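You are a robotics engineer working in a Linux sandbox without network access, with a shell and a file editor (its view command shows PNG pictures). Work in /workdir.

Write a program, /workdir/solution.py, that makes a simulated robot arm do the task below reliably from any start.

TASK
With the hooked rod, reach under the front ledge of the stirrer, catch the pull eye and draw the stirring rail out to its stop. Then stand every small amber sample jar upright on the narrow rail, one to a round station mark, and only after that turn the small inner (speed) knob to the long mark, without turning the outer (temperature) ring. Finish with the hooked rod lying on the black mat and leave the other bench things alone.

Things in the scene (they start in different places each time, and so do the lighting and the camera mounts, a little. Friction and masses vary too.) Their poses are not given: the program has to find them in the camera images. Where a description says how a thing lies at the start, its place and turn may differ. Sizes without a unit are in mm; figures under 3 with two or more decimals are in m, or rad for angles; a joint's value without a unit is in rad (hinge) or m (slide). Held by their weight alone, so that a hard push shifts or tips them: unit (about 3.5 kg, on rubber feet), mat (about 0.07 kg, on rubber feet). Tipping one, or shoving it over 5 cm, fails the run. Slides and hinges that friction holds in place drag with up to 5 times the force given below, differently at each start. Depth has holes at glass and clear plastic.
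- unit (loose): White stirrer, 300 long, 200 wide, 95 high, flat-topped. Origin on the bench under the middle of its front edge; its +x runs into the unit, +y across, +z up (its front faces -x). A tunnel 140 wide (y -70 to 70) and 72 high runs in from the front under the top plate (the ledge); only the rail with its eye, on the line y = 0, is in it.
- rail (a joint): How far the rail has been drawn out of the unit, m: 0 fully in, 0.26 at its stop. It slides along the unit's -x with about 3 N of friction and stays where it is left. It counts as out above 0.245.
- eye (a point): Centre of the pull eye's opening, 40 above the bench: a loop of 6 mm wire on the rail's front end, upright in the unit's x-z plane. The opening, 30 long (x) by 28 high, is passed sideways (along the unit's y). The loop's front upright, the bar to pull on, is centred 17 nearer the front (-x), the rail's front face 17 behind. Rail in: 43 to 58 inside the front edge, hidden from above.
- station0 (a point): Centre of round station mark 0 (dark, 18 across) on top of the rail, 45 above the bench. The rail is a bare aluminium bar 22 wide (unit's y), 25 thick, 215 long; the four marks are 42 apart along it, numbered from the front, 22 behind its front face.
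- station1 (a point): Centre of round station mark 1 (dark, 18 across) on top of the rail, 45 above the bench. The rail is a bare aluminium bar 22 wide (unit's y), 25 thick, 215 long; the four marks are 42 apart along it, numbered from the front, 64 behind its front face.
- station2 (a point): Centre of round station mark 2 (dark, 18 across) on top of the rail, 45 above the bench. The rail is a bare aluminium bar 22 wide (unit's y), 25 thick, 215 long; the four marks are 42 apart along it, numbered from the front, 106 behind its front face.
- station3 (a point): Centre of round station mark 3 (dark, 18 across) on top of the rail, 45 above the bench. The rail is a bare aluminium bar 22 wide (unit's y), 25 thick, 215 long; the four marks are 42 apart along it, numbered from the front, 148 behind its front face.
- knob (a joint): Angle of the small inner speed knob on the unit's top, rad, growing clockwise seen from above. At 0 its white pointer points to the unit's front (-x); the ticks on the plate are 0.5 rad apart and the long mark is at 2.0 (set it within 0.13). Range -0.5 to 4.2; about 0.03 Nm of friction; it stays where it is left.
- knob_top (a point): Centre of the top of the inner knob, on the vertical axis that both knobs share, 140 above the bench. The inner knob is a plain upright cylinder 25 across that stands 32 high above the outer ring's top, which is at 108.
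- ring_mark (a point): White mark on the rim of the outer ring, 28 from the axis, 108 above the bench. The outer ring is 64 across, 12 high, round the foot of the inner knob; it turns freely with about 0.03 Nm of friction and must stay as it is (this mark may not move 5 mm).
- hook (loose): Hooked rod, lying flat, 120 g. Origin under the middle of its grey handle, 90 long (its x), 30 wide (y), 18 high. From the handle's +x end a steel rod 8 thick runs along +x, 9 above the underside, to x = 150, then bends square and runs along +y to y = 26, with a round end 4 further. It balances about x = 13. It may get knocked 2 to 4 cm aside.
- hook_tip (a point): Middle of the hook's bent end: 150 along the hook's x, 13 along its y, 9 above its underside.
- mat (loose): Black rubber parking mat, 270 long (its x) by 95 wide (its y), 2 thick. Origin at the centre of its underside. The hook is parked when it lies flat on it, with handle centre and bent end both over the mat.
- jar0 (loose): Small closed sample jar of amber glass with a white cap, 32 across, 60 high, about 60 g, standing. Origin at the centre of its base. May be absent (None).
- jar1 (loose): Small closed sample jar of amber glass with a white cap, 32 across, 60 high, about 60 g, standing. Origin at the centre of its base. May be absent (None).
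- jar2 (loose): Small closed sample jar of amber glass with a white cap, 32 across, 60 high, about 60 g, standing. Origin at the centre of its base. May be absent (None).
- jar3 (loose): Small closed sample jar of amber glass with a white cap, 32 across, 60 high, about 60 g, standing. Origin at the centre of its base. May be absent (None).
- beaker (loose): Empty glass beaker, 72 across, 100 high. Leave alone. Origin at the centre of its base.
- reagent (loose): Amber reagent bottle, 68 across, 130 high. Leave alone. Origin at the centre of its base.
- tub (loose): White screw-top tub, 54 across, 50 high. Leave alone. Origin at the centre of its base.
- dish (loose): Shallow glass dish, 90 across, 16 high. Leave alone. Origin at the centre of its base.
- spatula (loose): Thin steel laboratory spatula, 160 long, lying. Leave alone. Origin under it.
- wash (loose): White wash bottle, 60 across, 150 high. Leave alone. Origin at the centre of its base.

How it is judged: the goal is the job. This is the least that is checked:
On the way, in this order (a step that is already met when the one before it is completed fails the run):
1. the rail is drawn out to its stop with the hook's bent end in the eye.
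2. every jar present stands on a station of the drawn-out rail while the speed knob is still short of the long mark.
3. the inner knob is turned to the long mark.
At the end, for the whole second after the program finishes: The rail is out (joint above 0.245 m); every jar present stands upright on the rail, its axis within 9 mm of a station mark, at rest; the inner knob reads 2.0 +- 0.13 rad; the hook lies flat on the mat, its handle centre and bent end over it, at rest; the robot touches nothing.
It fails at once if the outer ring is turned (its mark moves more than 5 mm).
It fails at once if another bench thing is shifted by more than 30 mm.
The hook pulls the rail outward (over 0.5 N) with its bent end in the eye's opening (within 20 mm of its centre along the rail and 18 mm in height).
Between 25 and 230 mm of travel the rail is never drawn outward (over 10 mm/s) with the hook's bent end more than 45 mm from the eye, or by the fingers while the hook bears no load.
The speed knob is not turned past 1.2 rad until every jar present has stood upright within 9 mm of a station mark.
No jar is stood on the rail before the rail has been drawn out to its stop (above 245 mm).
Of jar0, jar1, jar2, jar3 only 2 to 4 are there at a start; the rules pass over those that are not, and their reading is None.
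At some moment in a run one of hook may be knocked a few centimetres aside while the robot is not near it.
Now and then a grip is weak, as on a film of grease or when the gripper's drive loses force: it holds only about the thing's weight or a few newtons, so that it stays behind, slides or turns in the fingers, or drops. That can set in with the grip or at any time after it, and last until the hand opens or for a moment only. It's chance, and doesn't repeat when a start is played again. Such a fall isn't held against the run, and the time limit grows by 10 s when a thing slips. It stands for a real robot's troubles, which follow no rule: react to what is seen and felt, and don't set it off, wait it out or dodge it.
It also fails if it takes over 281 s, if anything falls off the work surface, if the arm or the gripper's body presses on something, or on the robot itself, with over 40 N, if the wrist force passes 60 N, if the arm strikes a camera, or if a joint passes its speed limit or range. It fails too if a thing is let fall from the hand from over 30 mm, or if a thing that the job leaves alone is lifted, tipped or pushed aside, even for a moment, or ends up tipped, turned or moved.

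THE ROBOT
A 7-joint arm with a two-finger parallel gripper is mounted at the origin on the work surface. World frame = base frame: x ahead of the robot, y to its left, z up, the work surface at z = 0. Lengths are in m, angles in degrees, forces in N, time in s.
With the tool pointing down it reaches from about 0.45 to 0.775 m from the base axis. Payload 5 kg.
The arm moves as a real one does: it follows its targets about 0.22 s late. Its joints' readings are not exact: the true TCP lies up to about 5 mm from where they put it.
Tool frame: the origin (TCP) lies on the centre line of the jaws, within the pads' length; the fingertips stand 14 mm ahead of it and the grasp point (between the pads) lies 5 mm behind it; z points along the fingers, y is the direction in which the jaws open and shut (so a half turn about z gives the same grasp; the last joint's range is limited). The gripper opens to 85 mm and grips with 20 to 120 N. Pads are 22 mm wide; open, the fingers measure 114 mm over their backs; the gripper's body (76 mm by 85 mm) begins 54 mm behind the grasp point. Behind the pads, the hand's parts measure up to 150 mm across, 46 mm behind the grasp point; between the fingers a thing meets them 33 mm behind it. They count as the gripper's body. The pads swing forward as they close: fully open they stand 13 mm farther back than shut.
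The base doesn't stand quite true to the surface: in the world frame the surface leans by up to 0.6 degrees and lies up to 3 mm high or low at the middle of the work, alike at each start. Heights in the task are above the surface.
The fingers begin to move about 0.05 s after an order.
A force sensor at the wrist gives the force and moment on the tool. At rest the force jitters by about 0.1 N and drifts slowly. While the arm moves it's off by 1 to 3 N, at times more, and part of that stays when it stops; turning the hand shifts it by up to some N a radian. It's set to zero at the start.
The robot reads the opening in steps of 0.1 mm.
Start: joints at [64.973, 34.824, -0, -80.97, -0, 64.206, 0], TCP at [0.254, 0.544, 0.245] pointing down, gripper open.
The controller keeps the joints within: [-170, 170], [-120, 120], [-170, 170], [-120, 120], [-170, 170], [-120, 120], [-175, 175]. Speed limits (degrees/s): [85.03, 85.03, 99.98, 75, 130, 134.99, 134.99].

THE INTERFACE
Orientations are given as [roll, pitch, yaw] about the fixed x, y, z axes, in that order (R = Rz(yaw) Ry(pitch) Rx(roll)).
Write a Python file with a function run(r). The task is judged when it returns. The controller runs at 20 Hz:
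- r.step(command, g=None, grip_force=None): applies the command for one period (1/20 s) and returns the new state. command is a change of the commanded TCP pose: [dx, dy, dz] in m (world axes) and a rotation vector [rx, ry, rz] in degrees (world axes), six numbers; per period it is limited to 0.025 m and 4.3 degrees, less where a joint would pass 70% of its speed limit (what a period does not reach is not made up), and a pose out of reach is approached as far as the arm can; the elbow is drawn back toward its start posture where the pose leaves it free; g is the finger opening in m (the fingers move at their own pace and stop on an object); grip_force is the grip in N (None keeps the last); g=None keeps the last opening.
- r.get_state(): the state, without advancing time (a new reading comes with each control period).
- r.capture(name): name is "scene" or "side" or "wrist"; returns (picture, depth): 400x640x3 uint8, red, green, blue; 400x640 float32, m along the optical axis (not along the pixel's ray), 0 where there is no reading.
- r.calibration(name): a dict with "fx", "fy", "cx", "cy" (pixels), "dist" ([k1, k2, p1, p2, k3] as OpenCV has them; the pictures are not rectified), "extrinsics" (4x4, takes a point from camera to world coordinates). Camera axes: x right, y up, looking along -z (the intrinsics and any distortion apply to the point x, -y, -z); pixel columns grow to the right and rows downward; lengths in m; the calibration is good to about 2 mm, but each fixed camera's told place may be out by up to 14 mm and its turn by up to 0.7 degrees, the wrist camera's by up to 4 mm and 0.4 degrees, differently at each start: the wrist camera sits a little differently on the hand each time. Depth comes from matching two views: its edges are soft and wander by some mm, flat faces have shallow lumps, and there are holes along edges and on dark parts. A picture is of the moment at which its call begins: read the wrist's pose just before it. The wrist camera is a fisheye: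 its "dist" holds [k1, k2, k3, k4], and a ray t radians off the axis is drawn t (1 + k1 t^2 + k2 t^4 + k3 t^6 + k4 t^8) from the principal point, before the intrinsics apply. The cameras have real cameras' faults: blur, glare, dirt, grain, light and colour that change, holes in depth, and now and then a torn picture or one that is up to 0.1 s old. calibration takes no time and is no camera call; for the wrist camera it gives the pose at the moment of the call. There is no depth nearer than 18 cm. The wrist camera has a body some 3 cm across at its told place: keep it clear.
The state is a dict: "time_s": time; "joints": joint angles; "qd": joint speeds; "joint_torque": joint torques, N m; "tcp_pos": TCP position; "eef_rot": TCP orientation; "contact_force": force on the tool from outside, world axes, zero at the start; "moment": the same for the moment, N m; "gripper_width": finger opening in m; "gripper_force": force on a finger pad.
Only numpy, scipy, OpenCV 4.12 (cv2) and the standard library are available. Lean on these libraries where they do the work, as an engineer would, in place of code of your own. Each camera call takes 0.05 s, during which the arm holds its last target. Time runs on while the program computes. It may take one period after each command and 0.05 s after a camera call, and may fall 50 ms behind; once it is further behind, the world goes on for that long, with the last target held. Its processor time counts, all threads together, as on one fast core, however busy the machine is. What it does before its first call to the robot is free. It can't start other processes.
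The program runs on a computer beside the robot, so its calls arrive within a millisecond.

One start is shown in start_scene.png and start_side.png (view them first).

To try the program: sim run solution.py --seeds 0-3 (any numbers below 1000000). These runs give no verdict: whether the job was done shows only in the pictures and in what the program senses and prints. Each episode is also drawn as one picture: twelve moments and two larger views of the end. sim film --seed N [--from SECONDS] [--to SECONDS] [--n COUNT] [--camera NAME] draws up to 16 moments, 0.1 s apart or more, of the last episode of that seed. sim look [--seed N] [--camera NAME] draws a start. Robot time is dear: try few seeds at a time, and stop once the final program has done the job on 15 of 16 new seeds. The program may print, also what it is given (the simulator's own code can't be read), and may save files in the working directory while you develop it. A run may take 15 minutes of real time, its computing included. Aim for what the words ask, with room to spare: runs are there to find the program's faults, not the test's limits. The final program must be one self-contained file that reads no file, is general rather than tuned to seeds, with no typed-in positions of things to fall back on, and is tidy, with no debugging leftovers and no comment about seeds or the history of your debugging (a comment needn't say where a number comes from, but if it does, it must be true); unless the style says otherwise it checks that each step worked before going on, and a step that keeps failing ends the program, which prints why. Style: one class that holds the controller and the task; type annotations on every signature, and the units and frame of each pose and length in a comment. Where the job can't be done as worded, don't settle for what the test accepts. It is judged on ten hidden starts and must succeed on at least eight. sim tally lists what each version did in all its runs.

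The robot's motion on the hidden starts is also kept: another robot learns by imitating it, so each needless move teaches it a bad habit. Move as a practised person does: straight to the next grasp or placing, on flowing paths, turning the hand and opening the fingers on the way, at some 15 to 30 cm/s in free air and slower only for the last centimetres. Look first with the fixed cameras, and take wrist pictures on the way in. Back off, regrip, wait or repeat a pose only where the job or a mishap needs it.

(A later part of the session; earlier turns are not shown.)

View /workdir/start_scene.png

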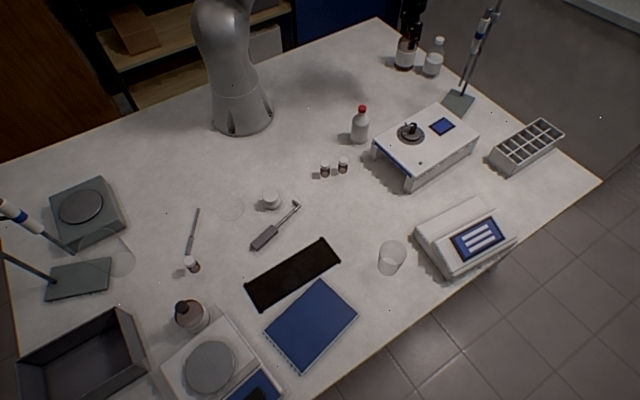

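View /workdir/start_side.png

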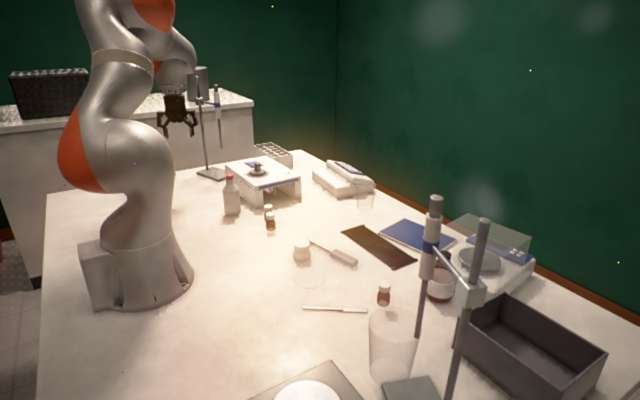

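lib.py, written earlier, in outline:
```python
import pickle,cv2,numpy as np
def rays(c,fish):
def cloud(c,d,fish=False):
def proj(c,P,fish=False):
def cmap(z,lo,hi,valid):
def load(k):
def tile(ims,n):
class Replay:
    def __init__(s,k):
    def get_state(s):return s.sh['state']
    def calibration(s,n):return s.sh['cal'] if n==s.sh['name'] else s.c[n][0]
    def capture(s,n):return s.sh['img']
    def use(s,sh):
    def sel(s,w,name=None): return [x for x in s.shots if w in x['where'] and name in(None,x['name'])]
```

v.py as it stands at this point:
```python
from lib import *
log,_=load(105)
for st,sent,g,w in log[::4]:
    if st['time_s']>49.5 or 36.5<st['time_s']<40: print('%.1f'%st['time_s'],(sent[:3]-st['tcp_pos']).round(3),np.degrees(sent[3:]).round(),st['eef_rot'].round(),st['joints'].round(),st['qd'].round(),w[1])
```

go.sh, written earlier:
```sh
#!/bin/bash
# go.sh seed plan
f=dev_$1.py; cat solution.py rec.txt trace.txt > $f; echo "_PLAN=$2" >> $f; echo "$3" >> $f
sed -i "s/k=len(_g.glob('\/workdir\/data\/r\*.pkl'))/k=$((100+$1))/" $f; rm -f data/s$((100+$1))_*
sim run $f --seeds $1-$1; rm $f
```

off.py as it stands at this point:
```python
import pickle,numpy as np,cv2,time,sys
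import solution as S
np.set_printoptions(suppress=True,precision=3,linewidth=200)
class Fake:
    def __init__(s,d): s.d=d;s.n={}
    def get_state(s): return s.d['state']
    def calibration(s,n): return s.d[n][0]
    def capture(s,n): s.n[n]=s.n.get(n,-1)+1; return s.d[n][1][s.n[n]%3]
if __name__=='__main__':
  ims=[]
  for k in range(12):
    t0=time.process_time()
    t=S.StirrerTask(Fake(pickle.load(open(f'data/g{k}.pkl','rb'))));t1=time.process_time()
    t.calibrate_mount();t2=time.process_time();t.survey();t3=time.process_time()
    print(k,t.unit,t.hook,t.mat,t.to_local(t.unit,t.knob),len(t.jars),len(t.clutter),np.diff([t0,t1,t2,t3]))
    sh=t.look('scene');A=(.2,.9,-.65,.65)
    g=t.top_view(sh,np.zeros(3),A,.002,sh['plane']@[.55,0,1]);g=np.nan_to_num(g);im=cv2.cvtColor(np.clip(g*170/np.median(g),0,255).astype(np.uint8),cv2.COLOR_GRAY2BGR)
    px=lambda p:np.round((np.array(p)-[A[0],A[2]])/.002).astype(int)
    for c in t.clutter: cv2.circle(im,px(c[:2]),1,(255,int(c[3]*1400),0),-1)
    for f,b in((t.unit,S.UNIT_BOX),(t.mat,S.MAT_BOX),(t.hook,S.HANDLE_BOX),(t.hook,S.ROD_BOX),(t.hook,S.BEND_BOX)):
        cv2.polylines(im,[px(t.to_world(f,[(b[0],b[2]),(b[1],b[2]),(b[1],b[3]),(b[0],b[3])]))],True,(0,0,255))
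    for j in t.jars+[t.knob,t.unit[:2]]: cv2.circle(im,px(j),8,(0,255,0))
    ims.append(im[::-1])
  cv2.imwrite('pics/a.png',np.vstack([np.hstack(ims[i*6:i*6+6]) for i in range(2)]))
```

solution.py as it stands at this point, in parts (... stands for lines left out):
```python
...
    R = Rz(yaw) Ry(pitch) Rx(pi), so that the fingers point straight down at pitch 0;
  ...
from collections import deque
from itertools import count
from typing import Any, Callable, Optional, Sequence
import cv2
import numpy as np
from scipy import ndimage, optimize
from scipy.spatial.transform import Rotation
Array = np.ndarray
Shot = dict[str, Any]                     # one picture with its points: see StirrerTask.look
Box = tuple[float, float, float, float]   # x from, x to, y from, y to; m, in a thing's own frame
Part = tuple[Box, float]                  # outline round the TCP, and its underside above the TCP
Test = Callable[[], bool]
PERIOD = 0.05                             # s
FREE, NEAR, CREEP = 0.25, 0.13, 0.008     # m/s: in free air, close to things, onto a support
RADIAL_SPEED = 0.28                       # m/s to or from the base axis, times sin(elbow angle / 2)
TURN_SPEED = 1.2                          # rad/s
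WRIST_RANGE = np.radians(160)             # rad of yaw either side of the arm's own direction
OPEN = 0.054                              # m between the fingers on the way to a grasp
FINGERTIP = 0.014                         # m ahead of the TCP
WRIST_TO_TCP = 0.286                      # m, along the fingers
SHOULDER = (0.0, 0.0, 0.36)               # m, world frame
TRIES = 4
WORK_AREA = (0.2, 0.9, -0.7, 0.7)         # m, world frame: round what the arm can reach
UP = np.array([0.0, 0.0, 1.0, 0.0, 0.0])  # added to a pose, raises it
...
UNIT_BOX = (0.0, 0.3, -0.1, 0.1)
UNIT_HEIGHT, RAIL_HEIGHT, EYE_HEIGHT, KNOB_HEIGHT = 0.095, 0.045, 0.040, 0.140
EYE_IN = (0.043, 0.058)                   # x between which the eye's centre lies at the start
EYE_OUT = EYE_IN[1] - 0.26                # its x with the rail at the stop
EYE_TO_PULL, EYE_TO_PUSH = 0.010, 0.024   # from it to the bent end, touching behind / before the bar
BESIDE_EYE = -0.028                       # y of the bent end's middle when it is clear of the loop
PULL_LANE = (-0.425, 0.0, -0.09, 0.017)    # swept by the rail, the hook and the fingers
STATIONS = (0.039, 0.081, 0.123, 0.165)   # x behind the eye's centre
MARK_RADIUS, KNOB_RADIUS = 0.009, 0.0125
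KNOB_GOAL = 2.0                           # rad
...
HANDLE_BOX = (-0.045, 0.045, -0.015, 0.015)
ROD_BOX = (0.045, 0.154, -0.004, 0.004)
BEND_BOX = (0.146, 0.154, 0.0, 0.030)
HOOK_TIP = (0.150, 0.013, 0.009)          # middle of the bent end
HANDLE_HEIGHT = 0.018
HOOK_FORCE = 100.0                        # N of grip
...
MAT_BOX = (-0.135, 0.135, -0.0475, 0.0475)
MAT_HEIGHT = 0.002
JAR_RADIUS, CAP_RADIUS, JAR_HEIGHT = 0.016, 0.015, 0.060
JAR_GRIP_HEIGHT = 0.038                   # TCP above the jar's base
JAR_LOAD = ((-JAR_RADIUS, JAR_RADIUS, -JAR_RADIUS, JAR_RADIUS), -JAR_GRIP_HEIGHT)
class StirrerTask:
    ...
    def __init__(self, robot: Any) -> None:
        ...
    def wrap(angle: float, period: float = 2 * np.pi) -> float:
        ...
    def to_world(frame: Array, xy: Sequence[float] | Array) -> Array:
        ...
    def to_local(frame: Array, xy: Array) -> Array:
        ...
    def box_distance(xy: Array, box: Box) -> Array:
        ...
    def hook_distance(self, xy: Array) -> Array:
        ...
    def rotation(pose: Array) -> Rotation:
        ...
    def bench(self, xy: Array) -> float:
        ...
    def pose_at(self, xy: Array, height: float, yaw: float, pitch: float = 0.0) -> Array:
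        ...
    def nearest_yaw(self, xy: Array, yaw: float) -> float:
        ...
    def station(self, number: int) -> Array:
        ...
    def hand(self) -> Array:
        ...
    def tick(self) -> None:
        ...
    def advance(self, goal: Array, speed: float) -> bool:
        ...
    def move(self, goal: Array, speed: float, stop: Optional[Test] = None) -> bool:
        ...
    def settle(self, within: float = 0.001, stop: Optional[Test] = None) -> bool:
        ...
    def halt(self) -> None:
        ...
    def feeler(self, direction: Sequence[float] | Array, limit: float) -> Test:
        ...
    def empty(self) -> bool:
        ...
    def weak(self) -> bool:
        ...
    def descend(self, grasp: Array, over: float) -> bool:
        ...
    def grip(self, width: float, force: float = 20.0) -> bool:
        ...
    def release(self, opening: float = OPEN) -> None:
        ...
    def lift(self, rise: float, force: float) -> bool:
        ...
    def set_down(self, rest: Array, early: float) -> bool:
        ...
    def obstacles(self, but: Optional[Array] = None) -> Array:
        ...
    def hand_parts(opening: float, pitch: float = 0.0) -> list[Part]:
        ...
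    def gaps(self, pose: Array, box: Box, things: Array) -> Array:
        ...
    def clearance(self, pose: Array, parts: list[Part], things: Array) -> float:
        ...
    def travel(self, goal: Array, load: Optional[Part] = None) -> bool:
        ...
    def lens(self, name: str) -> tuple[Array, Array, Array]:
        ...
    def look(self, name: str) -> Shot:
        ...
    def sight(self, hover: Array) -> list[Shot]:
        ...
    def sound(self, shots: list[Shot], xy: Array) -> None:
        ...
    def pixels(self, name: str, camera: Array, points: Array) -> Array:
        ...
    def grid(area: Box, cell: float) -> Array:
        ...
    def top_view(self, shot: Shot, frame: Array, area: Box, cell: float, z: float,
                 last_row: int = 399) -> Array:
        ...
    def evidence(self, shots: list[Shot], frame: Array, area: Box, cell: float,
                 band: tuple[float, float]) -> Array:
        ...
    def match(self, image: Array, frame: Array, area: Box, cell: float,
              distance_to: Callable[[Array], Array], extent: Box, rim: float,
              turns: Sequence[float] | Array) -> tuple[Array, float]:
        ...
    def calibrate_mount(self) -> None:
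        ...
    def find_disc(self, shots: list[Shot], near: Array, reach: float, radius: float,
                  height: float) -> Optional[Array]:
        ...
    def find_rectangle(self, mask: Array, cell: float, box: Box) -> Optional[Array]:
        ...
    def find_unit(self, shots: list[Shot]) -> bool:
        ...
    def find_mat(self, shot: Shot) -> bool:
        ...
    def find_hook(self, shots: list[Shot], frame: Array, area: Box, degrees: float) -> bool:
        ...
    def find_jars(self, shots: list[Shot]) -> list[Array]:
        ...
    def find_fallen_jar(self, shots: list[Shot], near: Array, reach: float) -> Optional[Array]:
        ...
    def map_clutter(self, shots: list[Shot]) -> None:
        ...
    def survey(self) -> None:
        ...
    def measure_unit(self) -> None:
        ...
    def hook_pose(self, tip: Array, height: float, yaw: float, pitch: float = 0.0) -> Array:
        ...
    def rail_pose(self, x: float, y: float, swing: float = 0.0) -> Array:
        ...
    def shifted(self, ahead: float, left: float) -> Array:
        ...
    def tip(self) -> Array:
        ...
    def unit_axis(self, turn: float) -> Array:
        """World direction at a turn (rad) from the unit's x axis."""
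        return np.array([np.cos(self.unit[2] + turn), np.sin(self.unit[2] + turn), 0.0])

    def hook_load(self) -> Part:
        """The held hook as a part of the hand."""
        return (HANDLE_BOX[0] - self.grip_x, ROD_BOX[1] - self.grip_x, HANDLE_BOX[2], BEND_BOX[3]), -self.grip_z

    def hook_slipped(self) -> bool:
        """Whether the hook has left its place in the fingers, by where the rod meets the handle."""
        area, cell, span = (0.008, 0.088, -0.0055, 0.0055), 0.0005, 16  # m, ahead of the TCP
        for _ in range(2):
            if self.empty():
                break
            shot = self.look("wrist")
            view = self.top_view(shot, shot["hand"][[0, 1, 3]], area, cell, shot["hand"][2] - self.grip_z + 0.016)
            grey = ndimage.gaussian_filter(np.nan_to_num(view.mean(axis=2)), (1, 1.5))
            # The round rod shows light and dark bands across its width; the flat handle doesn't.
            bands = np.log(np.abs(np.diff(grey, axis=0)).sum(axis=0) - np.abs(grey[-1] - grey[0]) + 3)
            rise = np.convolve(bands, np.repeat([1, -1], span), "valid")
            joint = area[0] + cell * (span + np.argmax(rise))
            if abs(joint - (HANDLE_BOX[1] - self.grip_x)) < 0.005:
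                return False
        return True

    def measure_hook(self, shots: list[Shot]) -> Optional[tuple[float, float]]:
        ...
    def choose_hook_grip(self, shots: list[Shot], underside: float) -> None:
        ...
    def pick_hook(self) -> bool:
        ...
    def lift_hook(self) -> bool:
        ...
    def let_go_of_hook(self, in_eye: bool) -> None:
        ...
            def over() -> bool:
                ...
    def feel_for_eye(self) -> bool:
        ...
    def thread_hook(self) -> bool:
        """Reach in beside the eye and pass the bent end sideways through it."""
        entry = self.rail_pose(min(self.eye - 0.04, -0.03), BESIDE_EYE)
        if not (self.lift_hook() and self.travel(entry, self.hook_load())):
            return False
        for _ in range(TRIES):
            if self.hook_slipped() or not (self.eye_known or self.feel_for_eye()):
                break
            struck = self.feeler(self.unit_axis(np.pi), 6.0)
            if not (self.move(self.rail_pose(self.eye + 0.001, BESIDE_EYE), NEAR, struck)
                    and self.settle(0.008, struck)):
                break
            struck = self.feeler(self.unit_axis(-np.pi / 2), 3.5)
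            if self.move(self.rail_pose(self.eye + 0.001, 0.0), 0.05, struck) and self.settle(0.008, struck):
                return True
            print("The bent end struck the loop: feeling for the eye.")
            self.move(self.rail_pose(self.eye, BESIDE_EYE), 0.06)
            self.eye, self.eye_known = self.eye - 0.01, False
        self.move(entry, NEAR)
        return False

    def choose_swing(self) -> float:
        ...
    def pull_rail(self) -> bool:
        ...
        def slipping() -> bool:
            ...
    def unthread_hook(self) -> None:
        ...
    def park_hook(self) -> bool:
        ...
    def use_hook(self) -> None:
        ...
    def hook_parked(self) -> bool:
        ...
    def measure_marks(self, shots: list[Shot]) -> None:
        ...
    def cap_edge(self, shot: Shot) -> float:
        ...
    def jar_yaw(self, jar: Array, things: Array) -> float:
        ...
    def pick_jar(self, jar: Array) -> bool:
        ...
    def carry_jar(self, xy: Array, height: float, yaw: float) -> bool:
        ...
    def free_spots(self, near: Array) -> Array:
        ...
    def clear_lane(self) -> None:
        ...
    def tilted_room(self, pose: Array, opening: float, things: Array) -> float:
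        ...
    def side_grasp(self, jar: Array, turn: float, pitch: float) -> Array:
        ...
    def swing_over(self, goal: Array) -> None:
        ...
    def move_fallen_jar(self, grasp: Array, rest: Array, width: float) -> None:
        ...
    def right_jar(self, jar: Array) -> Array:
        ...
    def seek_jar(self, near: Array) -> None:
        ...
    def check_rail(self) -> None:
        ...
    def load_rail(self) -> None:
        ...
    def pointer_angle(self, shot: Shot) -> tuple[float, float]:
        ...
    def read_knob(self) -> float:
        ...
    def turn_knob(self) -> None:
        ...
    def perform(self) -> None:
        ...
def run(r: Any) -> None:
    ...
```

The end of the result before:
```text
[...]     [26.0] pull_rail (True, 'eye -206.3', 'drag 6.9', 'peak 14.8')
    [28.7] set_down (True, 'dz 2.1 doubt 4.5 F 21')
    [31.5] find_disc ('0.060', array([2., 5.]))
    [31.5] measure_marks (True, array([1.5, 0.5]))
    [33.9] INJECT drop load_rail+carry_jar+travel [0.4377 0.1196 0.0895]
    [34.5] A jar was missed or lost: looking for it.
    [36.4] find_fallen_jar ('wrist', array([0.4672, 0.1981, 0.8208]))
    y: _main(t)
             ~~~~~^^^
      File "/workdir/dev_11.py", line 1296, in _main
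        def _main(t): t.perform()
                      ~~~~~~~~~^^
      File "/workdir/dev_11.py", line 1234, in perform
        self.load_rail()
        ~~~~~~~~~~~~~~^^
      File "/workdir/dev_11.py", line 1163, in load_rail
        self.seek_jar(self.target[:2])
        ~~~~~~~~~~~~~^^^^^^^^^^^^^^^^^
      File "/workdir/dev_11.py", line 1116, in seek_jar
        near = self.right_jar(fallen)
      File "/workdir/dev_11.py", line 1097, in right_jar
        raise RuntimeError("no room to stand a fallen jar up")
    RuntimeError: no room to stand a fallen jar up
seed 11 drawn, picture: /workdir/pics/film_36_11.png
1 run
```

```bash
cd /workdir; cat > v.py <<'E'
from lib import *
import solution as S
def lab(sh,k): return cv2.putText(cv2.resize(show(sh['img'][0]),(480,300),interpolation=cv2.INTER_AREA),'r%d %.1f'%(k,sh['state']['time_s']),(5,20),0,.7,(0,0,255),2)
ims=[]
def pick(k,ts):
    R=Replay(k)
    for t in ts: ims.append(lab(min(R.shots,key=lambda s:abs(s['state']['time_s']-t)),k))
    return R
R=pick(109,[0.3,14.2,17,26,29,81.4,82.5,83.6])
U=R.shots[-1]['task']['unit'];inw=np.array([np.cos(U[2]),np.sin(U[2]),0]);ac=np.array([-inw[1],inw[0],0])
for st,sent,g,w in R.log[::2]:
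    if 10<st['time_s']<12.5 or 15.5<st['time_s']<21.5:
        l=S.StirrerTask.to_local(U,st['tcp_pos'][:2]);f=st['contact_force']
        print('%.1f %.0f %.0f z%.0f F %.1f %.1f %.1f w%.1f'%(st['time_s'],l[0]*1e3+135,l[1]*1e3+13,st['tcp_pos'][2]*1e3,f@inw,f@ac,f[2],st['gripper_width']*1e3),w[1:3])
R=pick(111,[10.8,14.5,14.6,36.2])
for st,sent,g,w in R.log[::2]:
    if 12.3<st['time_s']<16.5: print('%.1f'%st['time_s'],st['tcp_pos'],st['contact_force'].round(1),st['gripper_width'],round(st['gripper_force']),w[1:3])
cv2.imwrite('pics/a.png',tile(ims,4))
E
python3 v.py; sim tally | tail -4
```

View /workdir/pics/a.png

```text
10.1 51 -6 z51 F 0.1 0.7 -1.5 w27.3 ['settle', 'thread_hook']
10.2 51 -3 z51 F 0.1 0.3 -1.3 w27.3 ['advance', 'move']
10.3 51 -1 z51 F 0.5 0.0 -1.2 w27.3 ['advance', 'move']
10.4 50 -1 z51 F 0.5 -0.1 -1.6 w27.3 ['advance', 'move']
10.5 45 -0 z51 F 0.5 0.1 -1.3 w27.3 ['advance', 'move']
10.6 41 -0 z51 F 0.3 -0.1 -2.1 w27.3 ['advance', 'move']
10.8 35 0 z51 F 12.6 0.8 -1.9 w27.3 ['advance', 'move']
10.9 30 0 z51 F 13.2 0.1 -1.8 w27.3 ['advance', 'move']
11.0 23 0 z51 F 14.0 0.3 -2.0 w27.3 ['advance', 'move']
11.1 9 0 z51 F 13.2 1.7 -1.5 w27.3 ['advance', 'move']
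11.2 -0 0 z51 F 13.2 0.9 -2.1 w27.3 ['advance', 'move']
11.4 -18 -0 z51 F 0.3 -0.1 -1.4 w30.0 ['advance', 'move']
11.5 -28 -0 z51 F 1.7 0.5 -0.8 w30.0 ['advance', 'move']
11.6 -38 -0 z51 F 0.0 0.9 -0.2 w30.0 ['advance', 'move']
11.8 -56 -0 z51 F -2.8 0.3 -0.3 w30.0 ['halt', 'pull_rail']
11.9 -54 -0 z51 F 0.4 0.2 -0.1 w30.0 ['advance', 'move']
12.0 -54 -0 z50 F -0.0 0.0 -0.0 w30.0 ['advance', 'move']
12.1 -53 -0 z49 F 0.4 0.4 -0.2 w30.0 ['advance', 'move']
12.2 -54 -0 z47 F 0.1 -0.0 -0.2 w30.0 ['advance', 'move']
12.3 -54 -0 z45 F 0.2 -0.0 -0.1 w30.0 ['advance', 'move']
12.4 -54 -0 z42 F 0.5 -0.1 -0.0 w30.0 ['advance', 'move']
12.5 -55 -0 z39 F 0.2 0.3 -0.0 w30.0 ['advance', 'move']
15.5 -6 7 z76 F 0.3 0.3 0.1 w54.0 ['advance', 'move']
15.6 -6 7 z64 F -0.2 0.0 0.5 w54.0 ['advance', 'move']
15.7 -6 7 z52 F 0.1 -0.1 -0.1 w54.0 ['settle', 'descend']
15.8 -6 7 z40 F -0.1 0.2 -0.7 w54.0 ['settle', 'descend']
15.9 -6 7 z33 F 0.1 0.4 -0.8 w54.0 ['settle', 'descend']
16.0 -6 8 z29 F -0.2 0.5 -0.6 w54.0 ['settle', 'descend']
16.1 -6 8 z27 F 0.2 0.2 -0.4 w54.0 ['settle', 'descend']
16.2 -6 7 z26 F 0.3 0.3 -0.5 w48.2 ['grip', 'pick_hook']
16.3 -6 7 z26 F 0.1 0.3 -0.2 w33.3 ['grip', 'pick_hook']
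16.4 -6 7 z26 F -0.1 0.9 3.7 w29.4 ['grip', 'pick_hook']
16.5 -6 7 z26 F -0.1 0.6 9.7 w27.5 ['advance', 'move']
16.6 -6 7 z27 F -0.0 0.5 -1.3 w27.5 ['advance', 'move']
16.7 -6 7 z28 F -0.4 0.3 -1.8 w27.5 ['advance', 'move']
16.8 -6 6 z31 F -0.1 0.3 -1.4 w27.3 ['advance', 'move']
16.9 -6 5 z35 F -0.1 0.0 -1.9 w27.3 ['advance', 'move']
17.0 -6 3 z40 F -0.2 0.5 -1.9 w27.3 ['advance', 'move']
17.1 -6 2 z44 F 0.3 -0.0 -1.2 w27.3 ['advance', 'move']
17.2 -7 1 z47 F 11.3 0.4 -3.0 w27.3 ['advance', 'move']
17.4 -11 0 z50 F 12.7 0.5 -3.5 w27.3 ['advance', 'move']
17.5 -15 0 z50 F 12.9 0.6 -3.3 w27.3 ['advance', 'move']
17.6 -22 0 z51 F 11.8 0.3 -3.1 w27.3 ['advance', 'move']
17.7 -27 0 z51 F 13.2 0.5 -3.0 w27.3 ['advance', 'move']
17.8 -34 0 z51 F 13.6 0.9 -3.6 w27.3 ['advance', 'move']
18.0 -48 0 z51 F 13.0 1.1 -3.1 w27.3 ['advance', 'move']
18.1 -57 0 z51 F 13.7 1.7 -3.7 w27.3 ['advance', 'move']
18.2 -74 0 z51 F 11.3 0.9 -2.8 w27.3 ['advance', 'move']
18.3 -84 -0 z51 F 12.7 0.5 -3.1 w27.3 ['advance', 'move']
18.4 -94 -0 z51 F 12.2 0.3 -3.2 w27.3 ['advance', 'move']
18.6 -110 -0 z51 F 11.9 -0.3 -3.2 w27.3 ['advance', 'move']
18.7 -119 -0 z51 F 12.5 -0.4 -3.2 w27.3 ['advance', 'move']
18.8 -136 -0 z51 F 11.1 0.1 -2.7 w27.3 ['advance', 'move']
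18.9 -146 -0 z51 F 13.7 -0.3 -3.0 w27.3 ['advance', 'move']
19.0 -157 -0 z51 F 12.3 -0.0 -2.9 w27.3 ['advance', 'move']
19.2 -174 -0 z51 F 10.7 0.7 -2.7 w27.3 ['advance', 'pull_rail']
19.3 -183 -0 z51 F 11.8 0.3 -2.6 w27.3 ['advance', 'pull_rail']
19.4 -191 -0 z51 F 10.3 0.1 -2.4 w27.3 ['advance', 'pull_rail']
19.5 -197 0 z51 F 10.7 0.1 -2.6 w27.3 ['advance', 'pull_rail']
19.6 -201 0 z51 F 11.5 0.3 -2.7 w27.3 ['advance', 'pull_rail']
19.7 -205 0 z51 F 12.1 0.1 -2.7 w27.3 ['advance', 'pull_rail']
19.8 -207 0 z51 F 12.3 -0.0 -2.6 w27.3 ['advance', 'pull_rail']
19.9 -210 0 z51 F 12.0 0.1 -2.8 w27.3 ['advance', 'pull_rail']
20.0 -212 0 z51 F 12.5 0.3 -2.8 w27.3 ['advance', 'pull_rail']
20.1 -215 0 z51 F 12.2 0.3 -2.9 w27.3 ['advance', 'pull_rail']
20.2 -217 0 z51 F 12.1 -0.1 -2.8 w27.3 ['advance', 'pull_rail']
20.3 -220 0 z51 F 11.9 0.0 -2.5 w27.3 ['advance', 'pull_rail']
20.4 -221 0 z51 F 7.1 -0.2 -2.3 w27.3 ['advance', 'move']
20.5 -220 0 z51 F 0.2 0.2 -1.3 w27.3 ['advance', 'move']
20.6 -219 0 z51 F -0.1 -0.1 -1.4 w27.3 ['advance', 'move']
20.7 -216 -1 z51 F 0.1 0.7 -1.3 w27.3 ['advance', 'move']
20.8 -214 -5 z51 F 0.5 0.4 -1.3 w27.3 ['advance', 'move']
20.9 -213 -11 z51 F -0.3 0.2 -1.3 w27.3 ['advance', 'move']
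21.0 -213 -20 z51 F -0.1 0.3 -1.5 w27.3 ['advance', 'move']
21.1 -214 -28 z51 F 0.8 -0.2 -1.8 w27.3 ['advance', 'move']
21.2 -218 -35 z51 F 0.6 -0.2 -2.1 w27.3 ['advance', 'move']
21.3 -223 -40 z52 F -0.5 -0.0 -1.9 w27.3 ['advance', 'move']
21.4 -228 -43 z58 F 0.0 0.1 -2.5 w27.3 ['advance', 'move']
12.4 [ 0.5414 -0.1267  0.0851] [ 0.2 -0.4  1.3] 0.041987000000000003 0 ['advance', 'move']
12.5 [ 0.5414 -0.1269  0.0763] [ 0.3 -0.1  0.4] 0.041987000000000003 0 ['advance', 'move']
12.6 [ 0.5414 -0.127   0.0651] [-0.1 -0.6  0.3] 0.041987000000000003 0 ['advance', 'move']
12.7 [ 0.5414 -0.1271  0.0529] [-0.4 -0.4 -0.8] 0.041987000000000003 0 ['settle', 'descend']
12.8 [ 0.5413 -0.1271  0.0409] [ 0.5 -0.2 -0.5] 0.041987000000000003 0 ['settle', 'descend']
12.9 [ 0.5412 -0.1271  0.0313] [ 0.3  0.1 -0.6] 0.041987000000000003 0 ['settle', 'descend']
13.0 [ 0.5411 -0.127   0.0256] [ 0.3 -0.  -0.8] 0.041987000000000003 0 ['settle', 'descend']
13.1 [ 0.5411 -0.127   0.023 ] [-0.   0.1 -0.1] 0.041987000000000003 0 ['settle', 'descend']
13.2 [ 0.5412 -0.127   0.0219] [0.2 0.1 0.3] 0.041987000000000003 0 ['grip', 'pick_hook']
13.3 [ 0.5412 -0.1271  0.0215] [-4.2  0.9 22.1] 0.029403 23 ['grip', 'pick_hook']
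13.4 [ 0.5413 -0.1271  0.0215] [-2.4  0.8 12.1] 0.029403 22 ['advance', 'lift']
13.5 [ 0.5414 -0.1271  0.022 ] [1.2 0.  1.2] 0.027346 98 ['advance', 'move']
13.6 [ 0.5411 -0.127   0.0239] [-0.2 -0.3 -1.7] 0.027225 99 ['advance', 'move']
13.7 [ 0.5411 -0.127   0.0293] [ 0.2 -0.4 -1.8] 0.027225 99 ['advance', 'move']
13.8 [ 0.5412 -0.1269  0.0373] [-0.1 -0.3 -1.1] 0.027225 99 ['advance', 'move']
13.9 [ 0.5417 -0.1243  0.0455] [ 0.1 -1.4 -0.6] 0.027225 99 ['advance', 'move']
14.0 [ 0.5431 -0.1154  0.0514] [ 0.7 -1.6 -0.5] 0.027225 99 ['advance', 'move']
14.1 [ 0.5458 -0.0988  0.0541] [-0.7 -1.1  0.5] 0.027225 99 ['advance', 'move']
14.2 [ 0.5491 -0.0776  0.0549] [-0.6 -1.3 -1. ] 0.027225 99 ['advance', 'move']
14.3 [ 0.5527 -0.0543  0.0548] [ 0.5 -0.3 -1.4] 0.027225 99 ['advance', 'move']
14.4 [ 0.5564 -0.0301  0.0543] [-0.1 -0.9 -2.2] 0.027225 99 ['advance', 'move']
14.5 [ 0.5601 -0.0057  0.0537] [-0.5  0.1 -1.1] 0.027225 99 ['advance', 'move']
14.7 [0.5665 0.0391 0.0525] [ 0.3  2.4 -0.7] 0.027225 99 ['advance', 'move']
14.8 [0.5681 0.0516 0.0521] [ 0.2  0.2 -1.1] 0.027225 99 ['advance', 'move']
14.9 [0.5695 0.0621 0.0516] [ 0.1  2.2 -1. ] 0.027225 99 ['advance', 'move']
15.0 [0.5702 0.0677 0.0508] [ 0.8  1.  -0.7] 0.027225 99 ['advance', 'move']
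15.1 [0.5701 0.0691 0.0495] [ 0.2  0.5 -0.9] 0.027225 99 ['advance', 'move']
15.2 [0.5698 0.0682 0.048 ] [ 0.   0.  -0.9] 0.027225 99 ['advance', 'move']
15.3 [0.5693 0.0665 0.0463] [-0.   0.1 -0.9] 0.027225 99 ['advance', 'move']
15.4 [0.5687 0.0643 0.0446] [-0.1 -0.  -0.9] 0.027225 99 ['advance', 'move']
15.5 [0.5682 0.0621 0.0428] [-0.1 -0.3 -1.2] 0.027225 99 ['advance', 'move']
15.6 [0.5676 0.0598 0.0411] [ 0.1  0.1 -1.1] 0.027225 99 ['advance', 'move']
15.7 [0.567  0.0574 0.0393] [ 0.4  0.1 -0.8] 0.027225 99 ['advance', 'move']
15.8 [0.5664 0.0551 0.0375] [ 0.2 -0.6 -0.9] 0.027225 99 ['advance', 'move']
15.9 [0.5658 0.0527 0.0358] [ 0.2 -0.4 -0.8] 0.027225 99 ['advance', 'move']
16.0 [0.5652 0.0504 0.034 ] [ 0.3 -0.1 -1.2] 0.027225 99 ['advance', 'move']
16.1 [0.5646 0.048  0.0322] [ 0.3 -0.1 -0.9] 0.027225 99 ['advance', 'move']
16.2 [0.564  0.0457 0.0305] [ 0.4 -0.2 -1. ] 0.027225 99 ['advance', 'move']
16.3 [0.5634 0.0434 0.0287] [ 0.3 -0.5 -1.4] 0.027225 99 ['settle', 'let_go_of_hook']
16.4 [0.5629 0.0414 0.0273] [ 0.5 -0.1 -1.1] 0.027225 99 ['settle', 'let_go_of_hook']
16.5 [0.5626 0.0401 0.0263] [-0.3  0.  -1.1] 0.027225 99 ['release', 'let_go_of_hook']
version 13, dev_11.py: 1 runs, on seeds 11; peak wrist force 27 N, highest fall 42 mm, largest shift of a thing to be left alone 2 mm
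version 14, dev_9.py: 1 runs, on seeds 9; peak wrist force 55 N, highest fall 47 mm, largest shift of a thing to be left alone 77 mm
version 15, dev_5.py: 1 runs, on seeds 5; peak wrist force 23 N, highest fall 45 mm, largest shift of a thing to be left alone 2 mm
The program as it stands hasn't run.
```

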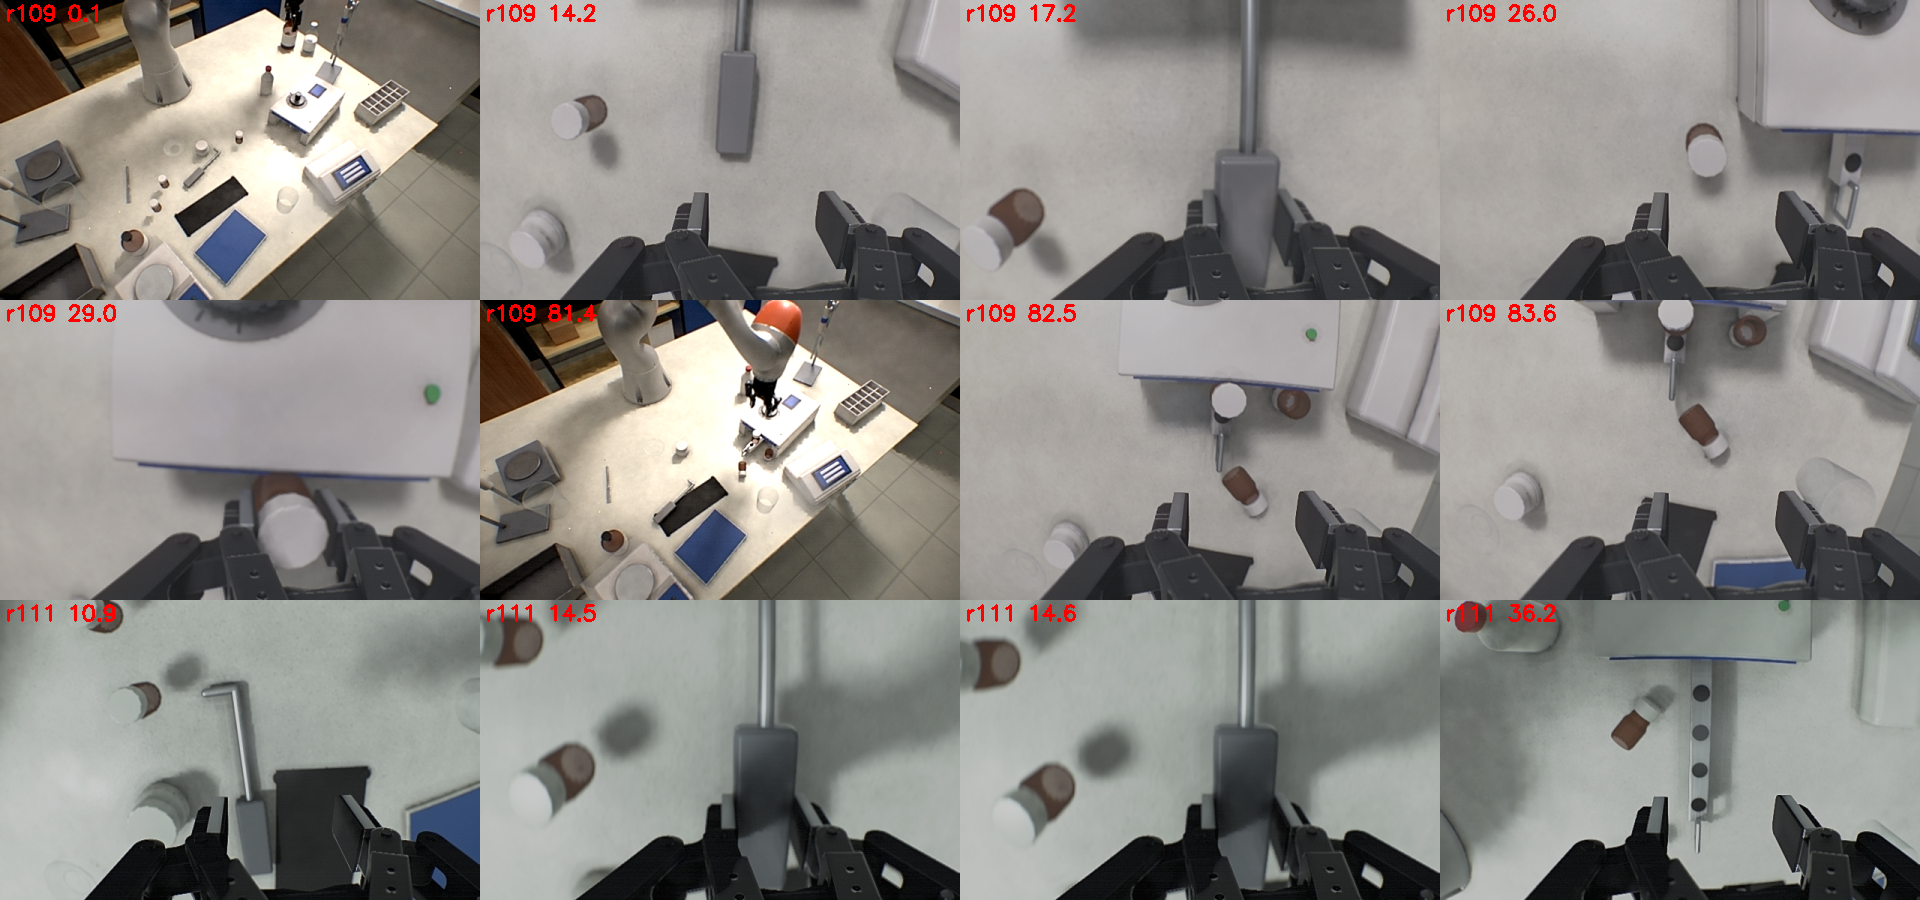

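```bash
cd /workdir; cat > v.py <<'E'
from lib import *
import solution as S
R=Replay(111);t=R.t
for sh in R.sel('hook_slipped')[:3]:
    s=R.use(sh);area,cell,span=(0.008, 0.088, -0.0055, 0.0055), 0.0005, 16
    from scipy import ndimage
    view=t.top_view(s,s["hand"][[0,1,3]],area,cell,s["hand"][2]-t.grip_z+.016);grey = ndimage.gaussian_filter(np.nan_to_num(view.mean(axis=2)), (1, 1.5))
    bands = np.log(np.abs(np.diff(grey, axis=0)).sum(axis=0) - np.abs(grey[-1] - grey[0]) + 3);rise=np.convolve(bands, np.repeat([1, -1], span), "valid")
    print(t.grip_x,t.grip_z,area[0]+cell*(span+np.argmax(rise)),bands[::6].round(1))
sel=[x for x in R.sel('pick_hook') if 10<x['state']['time_s']<11];shots=[R.use(x) for x in sel];t.measure_hook(shots)
area=(-0.06, 0.17, -0.035, 0.05);im=t.evidence(shots,t.hook,area,.001,(.007,.04));im=cv2.cvtColor(np.uint8(im*127+128),cv2.COLOR_GRAY2BGR)
im[abs(t.hook_distance(t.grid(area,.001)))<.0004]=(0,0,255);cv2.imwrite('pics/a.png',cv2.resize(im,None,fx=5,fy=5,interpolation=0))
E
python3 v.py; ./go.sh 9 "[]" "
def _main(t):
    t.calibrate_mount();t.survey();t.measure_unit();t.pick_hook();t.thread_hook();t.settle()
    f0=np.mean(t.forces,0);z0=t.hand()[2];o=[];g=t.target.copy()
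    def log():
        f=t.state['contact_force']-f0;o.append('%.0f/%.1f:%.1f,%.1f'%(t.tip()[0]*1e3,(t.hand()[2]-z0)*1e3,f@t.unit_axis(0),f[2]));return f[2]>10
    t.move(g-.02*UP,.008,log);print(*o[::2]);o.clear()
    t.move(t.target+.0015*UP,.02);t.settle(.0003);log()
    g=t.rail_pose(-.225,0);g[2]=t.target[2]
    log2=lambda:log() and False
    a=t.rail_pose(-.19,0);a[2]=g[2];t.move(a,.1,log2);t.move(g,.025,log2);t.settle(stop=log2);print(*o[::2])
    t.unthread_hook();t.settle();print(t.hook_slipped());t.park_hook()
"
```

View /workdir/pics/a.png

```text
-0.015 0.018 0.045 [2.  1.6 1.7 1.3 1.5 1.8 1.6 1.3 1.1 1.1 1.1 1.1 1.2 5.1 5.2 5.2 5.2 5.3 5.3 5.3 5.3 5.3 5.3 5.2 5.2 5.1 5.1]
-0.015 0.018 0.045 [2.  1.7 1.8 1.5 1.5 1.8 1.6 1.3 1.1 1.1 1.1 1.1 1.2 5.1 5.2 5.2 5.2 5.2 5.3 5.3 5.3 5.3 5.2 5.2 5.1 5.1 5. ]
0.015 0.018 0.031 [1.9 1.9 1.5 1.5 1.6 1.6 1.5 1.4 4.  4.  3.8 4.  4.2 4.4 4.7 5.1 5.3 5.3 5.3 5.3 5.3 5.2 5.2 5.1 5.1 5.1 5. ]
seed 9: stopped at 19.31 s: the force at the wrist passed 60 N (19.31 s, 0.07 s of it while the program computed)
  peaks (forces smoothed over 0.04 s; joint_speed as a share of its limit): {'wrist_N': 61.65, 'joint_speed': 0.37}
  printed:
    saving 109
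    [0.3] survey (3, array([ 0.8885, -2.2779,  0.3581]))
    [4.6] measure_hook (array([ 0.009, -0.   ]), array([ 0.5133, -0.166 ,  1.8064]))
    [12.7] 51/-0.0:0.3,0.1 51/-0.0:0.0,0.2 51/-0.2:-0.2,-0.0 51/-0.6:-0.1,0.0 51/-1.3:0.1,-0.1 51/-2.0:-0.0,0.0 51/-2.8:-0.0,0.2 51/-3.6:-0.0,0.2 51/-4.4:0.2,0.1 51/-5.2:0.0,0.3 51/-6.0:-0.0,0.2 51/-6.7:-0.0,0.3 51/-7.5:-0.3,0.3 51/-8.3:-0.4,0.4 51/-9.1:-0.3,1.0 51/-9.9:-0.6,1.8 51/-10.7:-0.5,2.6 51/-11.4:-1.1,3.5 51/-12.2:-1.0,4.3 51/-13.0:-0.7,5.0 51/-13.7:-1.4,5.9 51/-14.5:-1.2,6.9 51/-15.3:-1.4,8.0 51/-16.1:-1.8,8.7 52/-16.8:-1.5,9.6
    [18.4] 52/-15.9:0.2,4.2 52/-15.7:0.5,3.8 51/-15.7:1.1,3.8 47/-15.6:1.7,3.4 40/-15.6:1.5,3.4 32/-15.6:13.7,3.9 23/-15.6:12.9,3.8 13/-15.6:13.1,4.1 3/-15.6:12.5,4.2 -6/-15.6:13.0,4.3 -16/-15.7:12.6,3.7 -26/-15.7:13.3,4.0 -36/-15.7:12.8,4.3 -46/-15.7:12.8,3.8 -56/-15.7:12.9,4.6 -66/-15.7:12.7,4.5 -76/-15.7:12.5,4.8 -86/-15.7:12.8,5.3 -96/-15.8:13.0,4.7 -106/-15.8:13.8,4.2 -116/-15.8:12.4,5.0 -126/-15.8:12.9,4.4 -136/-15.8:12.8,4.9 -146/-15.8:12.3,4.2 -156/-15.8:13.3,4.9 -166/-15.8:13.0,5.3 -176/-15.8:12.1,5.7 -183/-15.8:11.7,5.2 -188/-15.8:12.0,5.2 -192/-15.8:12.1,5.3 -195/-15.8:12.6,4.9 -197/-15.8:12.4,5.4 -200/-15.8:12.3,5.4 -202/-15.8:12.5,5.2 -205/-15.8:11.6,5.1 -207/-15.8:12.1,5.2 -210/-15.8:12.0,5.2 -212/-15.8:12.1,5.2 -215/-15.8:12.2,5.1 -217/-15.8:14.4,5.2 -220/-15.7:14.2,5.2 -222/-15.7:14.0,5.0 -223/-15.7:13.7,5.2 -223/-15.7:14.1,5.5 -223/-15.7:14.1,5.5 -224/-15.7:14.3,5.7 -224/-15.7:14.3,5.7 -224/-15.7:14.4,5.6 -224/-15.7:14.5,5.8 -224/-15.7:14.2,5.6 -224/-15.7:14.3,5.6 -224/-15.7:14.3,5.7 -224/-15.7:14.5,5.7
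seed 9 drawn, picture: /workdir/pics/film_38_9.png
1 run
```

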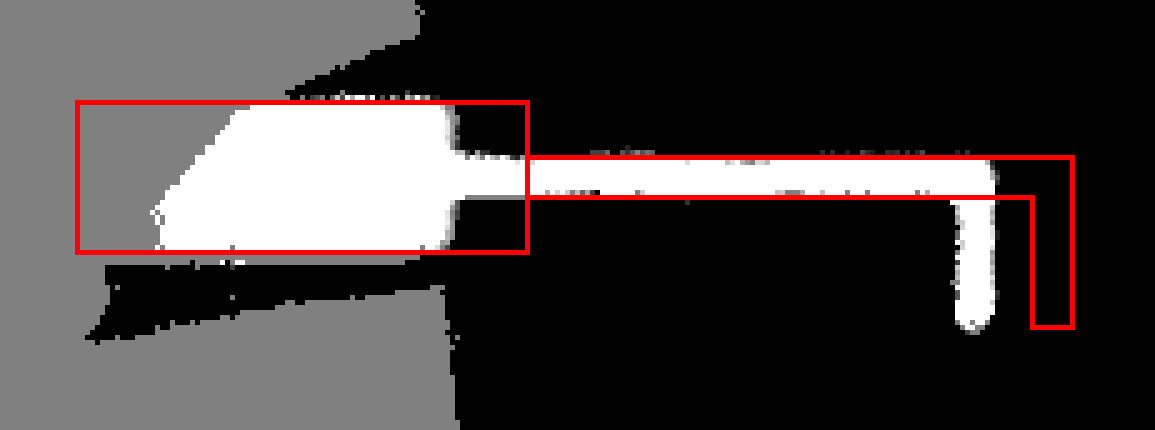

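```bash
cd /workdir; cat > v.py <<'E'
from lib import *
import solution as S
R=Replay(109);U=R.shots[-1]['task']['unit'];inw=np.array([np.cos(U[2]),np.sin(U[2]),0]);ac=np.array([-inw[1],inw[0],0])
for st,sent,g,w in R.log[-24:]:
        l=S.StirrerTask.to_local(U,st['tcp_pos'][:2]);f=st['contact_force']
        print('%.2f %.0f %.0f z%.0f F %.1f %.1f %.1f w%.1f'%(st['time_s'],l[0]*1e3+135,l[1]*1e3+13,st['tcp_pos'][2]*1e3,f@inw,f@ac,f[2],st['gripper_width']*1e3),st['moment'],w[1:3])
E
python3 v.py
```

View /workdir/pics/film_38_9.png

```text
18.12 -224 -0 z35 F 14.5 0.1 4.2 w27.3 [ 3.5764  0.8319 -0.2465] ['settle', '_main']
18.17 -224 -0 z35 F 14.5 0.2 4.1 w27.3 [ 3.574   0.8298 -0.2422] ['settle', '_main']
18.22 -224 -0 z35 F 14.7 -0.1 4.1 w27.3 [ 3.5711  0.8294 -0.2405] ['settle', '_main']
18.27 -224 -0 z35 F 14.5 -0.1 4.2 w27.3 [ 3.5732  0.8288 -0.2443] ['settle', '_main']
18.32 -224 -0 z35 F 16.0 0.1 4.2 w27.3 [ 3.8448  0.8975 -0.2425] ['settle', '_main']
18.37 -224 -0 z35 F 14.7 0.1 4.1 w27.3 [ 3.6058  0.8391 -0.2372] ['settle', '_main']
18.42 -224 -0 z35 F 14.0 -0.0 4.1 w27.3 [ 3.5493  0.8485 -0.2227] ['settle', '_main']
18.47 -225 -0 z35 F 14.5 0.2 4.3 w27.3 [ 3.5731  0.8454 -0.2302] ['advance', 'move']
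18.52 -225 -0 z35 F 14.2 -0.0 4.0 w27.3 [ 3.5463  0.8395 -0.2225] ['advance', 'move']
18.57 -225 -0 z35 F 13.4 -0.1 4.0 w27.3 [ 3.378   0.775  -0.2305] ['advance', 'move']
18.62 -224 -0 z35 F 9.7 -0.3 3.9 w27.3 [ 2.6243  0.5888 -0.1838] ['advance', 'move']
18.67 -224 -0 z35 F 4.7 0.1 3.5 w27.3 [ 1.5951  0.3895 -0.1005] ['advance', 'move']
18.72 -224 -0 z35 F 0.1 1.1 3.7 w27.3 [0.6427 0.3498 0.0616] ['advance', 'move']
18.77 -223 -1 z35 F -1.0 1.3 3.7 w27.3 [0.4354 0.2948 0.0605] ['advance', 'move']
18.82 -222 -3 z35 F -0.5 1.6 4.0 w27.3 [0.4609 0.3698 0.0947] ['advance', 'move']
18.87 -221 -5 z35 F 0.4 1.7 4.0 w27.3 [0.5122 0.4583 0.1276] ['advance', 'move']
18.92 -221 -8 z35 F 0.8 1.8 3.8 w27.3 [0.5774 0.5128 0.1444] ['advance', 'move']
18.97 -220 -11 z35 F 0.8 1.1 4.1 w27.3 [0.6103 0.4715 0.1042] ['advance', 'move']
19.02 -220 -16 z35 F 0.5 -0.9 1.4 w27.3 [ 0.4643 -0.1689 -0.2221] ['advance', 'move']
19.07 -220 -20 z35 F -0.2 0.1 -1.6 w27.3 [ 0.0229  0.0032 -0.0032] ['advance', 'move']
19.12 -220 -24 z35 F 0.5 0.4 -1.5 w27.3 [ 0.0369 -0.0067  0.0011] ['advance', 'move']
19.17 -221 -28 z35 F 3.4 11.7 0.8 w27.3 [ 0.0589  2.6694 -0.6364] ['advance', 'move']
19.22 -222 -30 z34 F 8.9 36.2 1.8 w27.2 [ 0.0145  8.276  -1.8395] ['settle', '_main']
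19.27 -224 -31 z34 F 14.8 56.1 2.6 w27.2 [ 0.2686 12.8984 -2.7567] ['settle', '_main']
```

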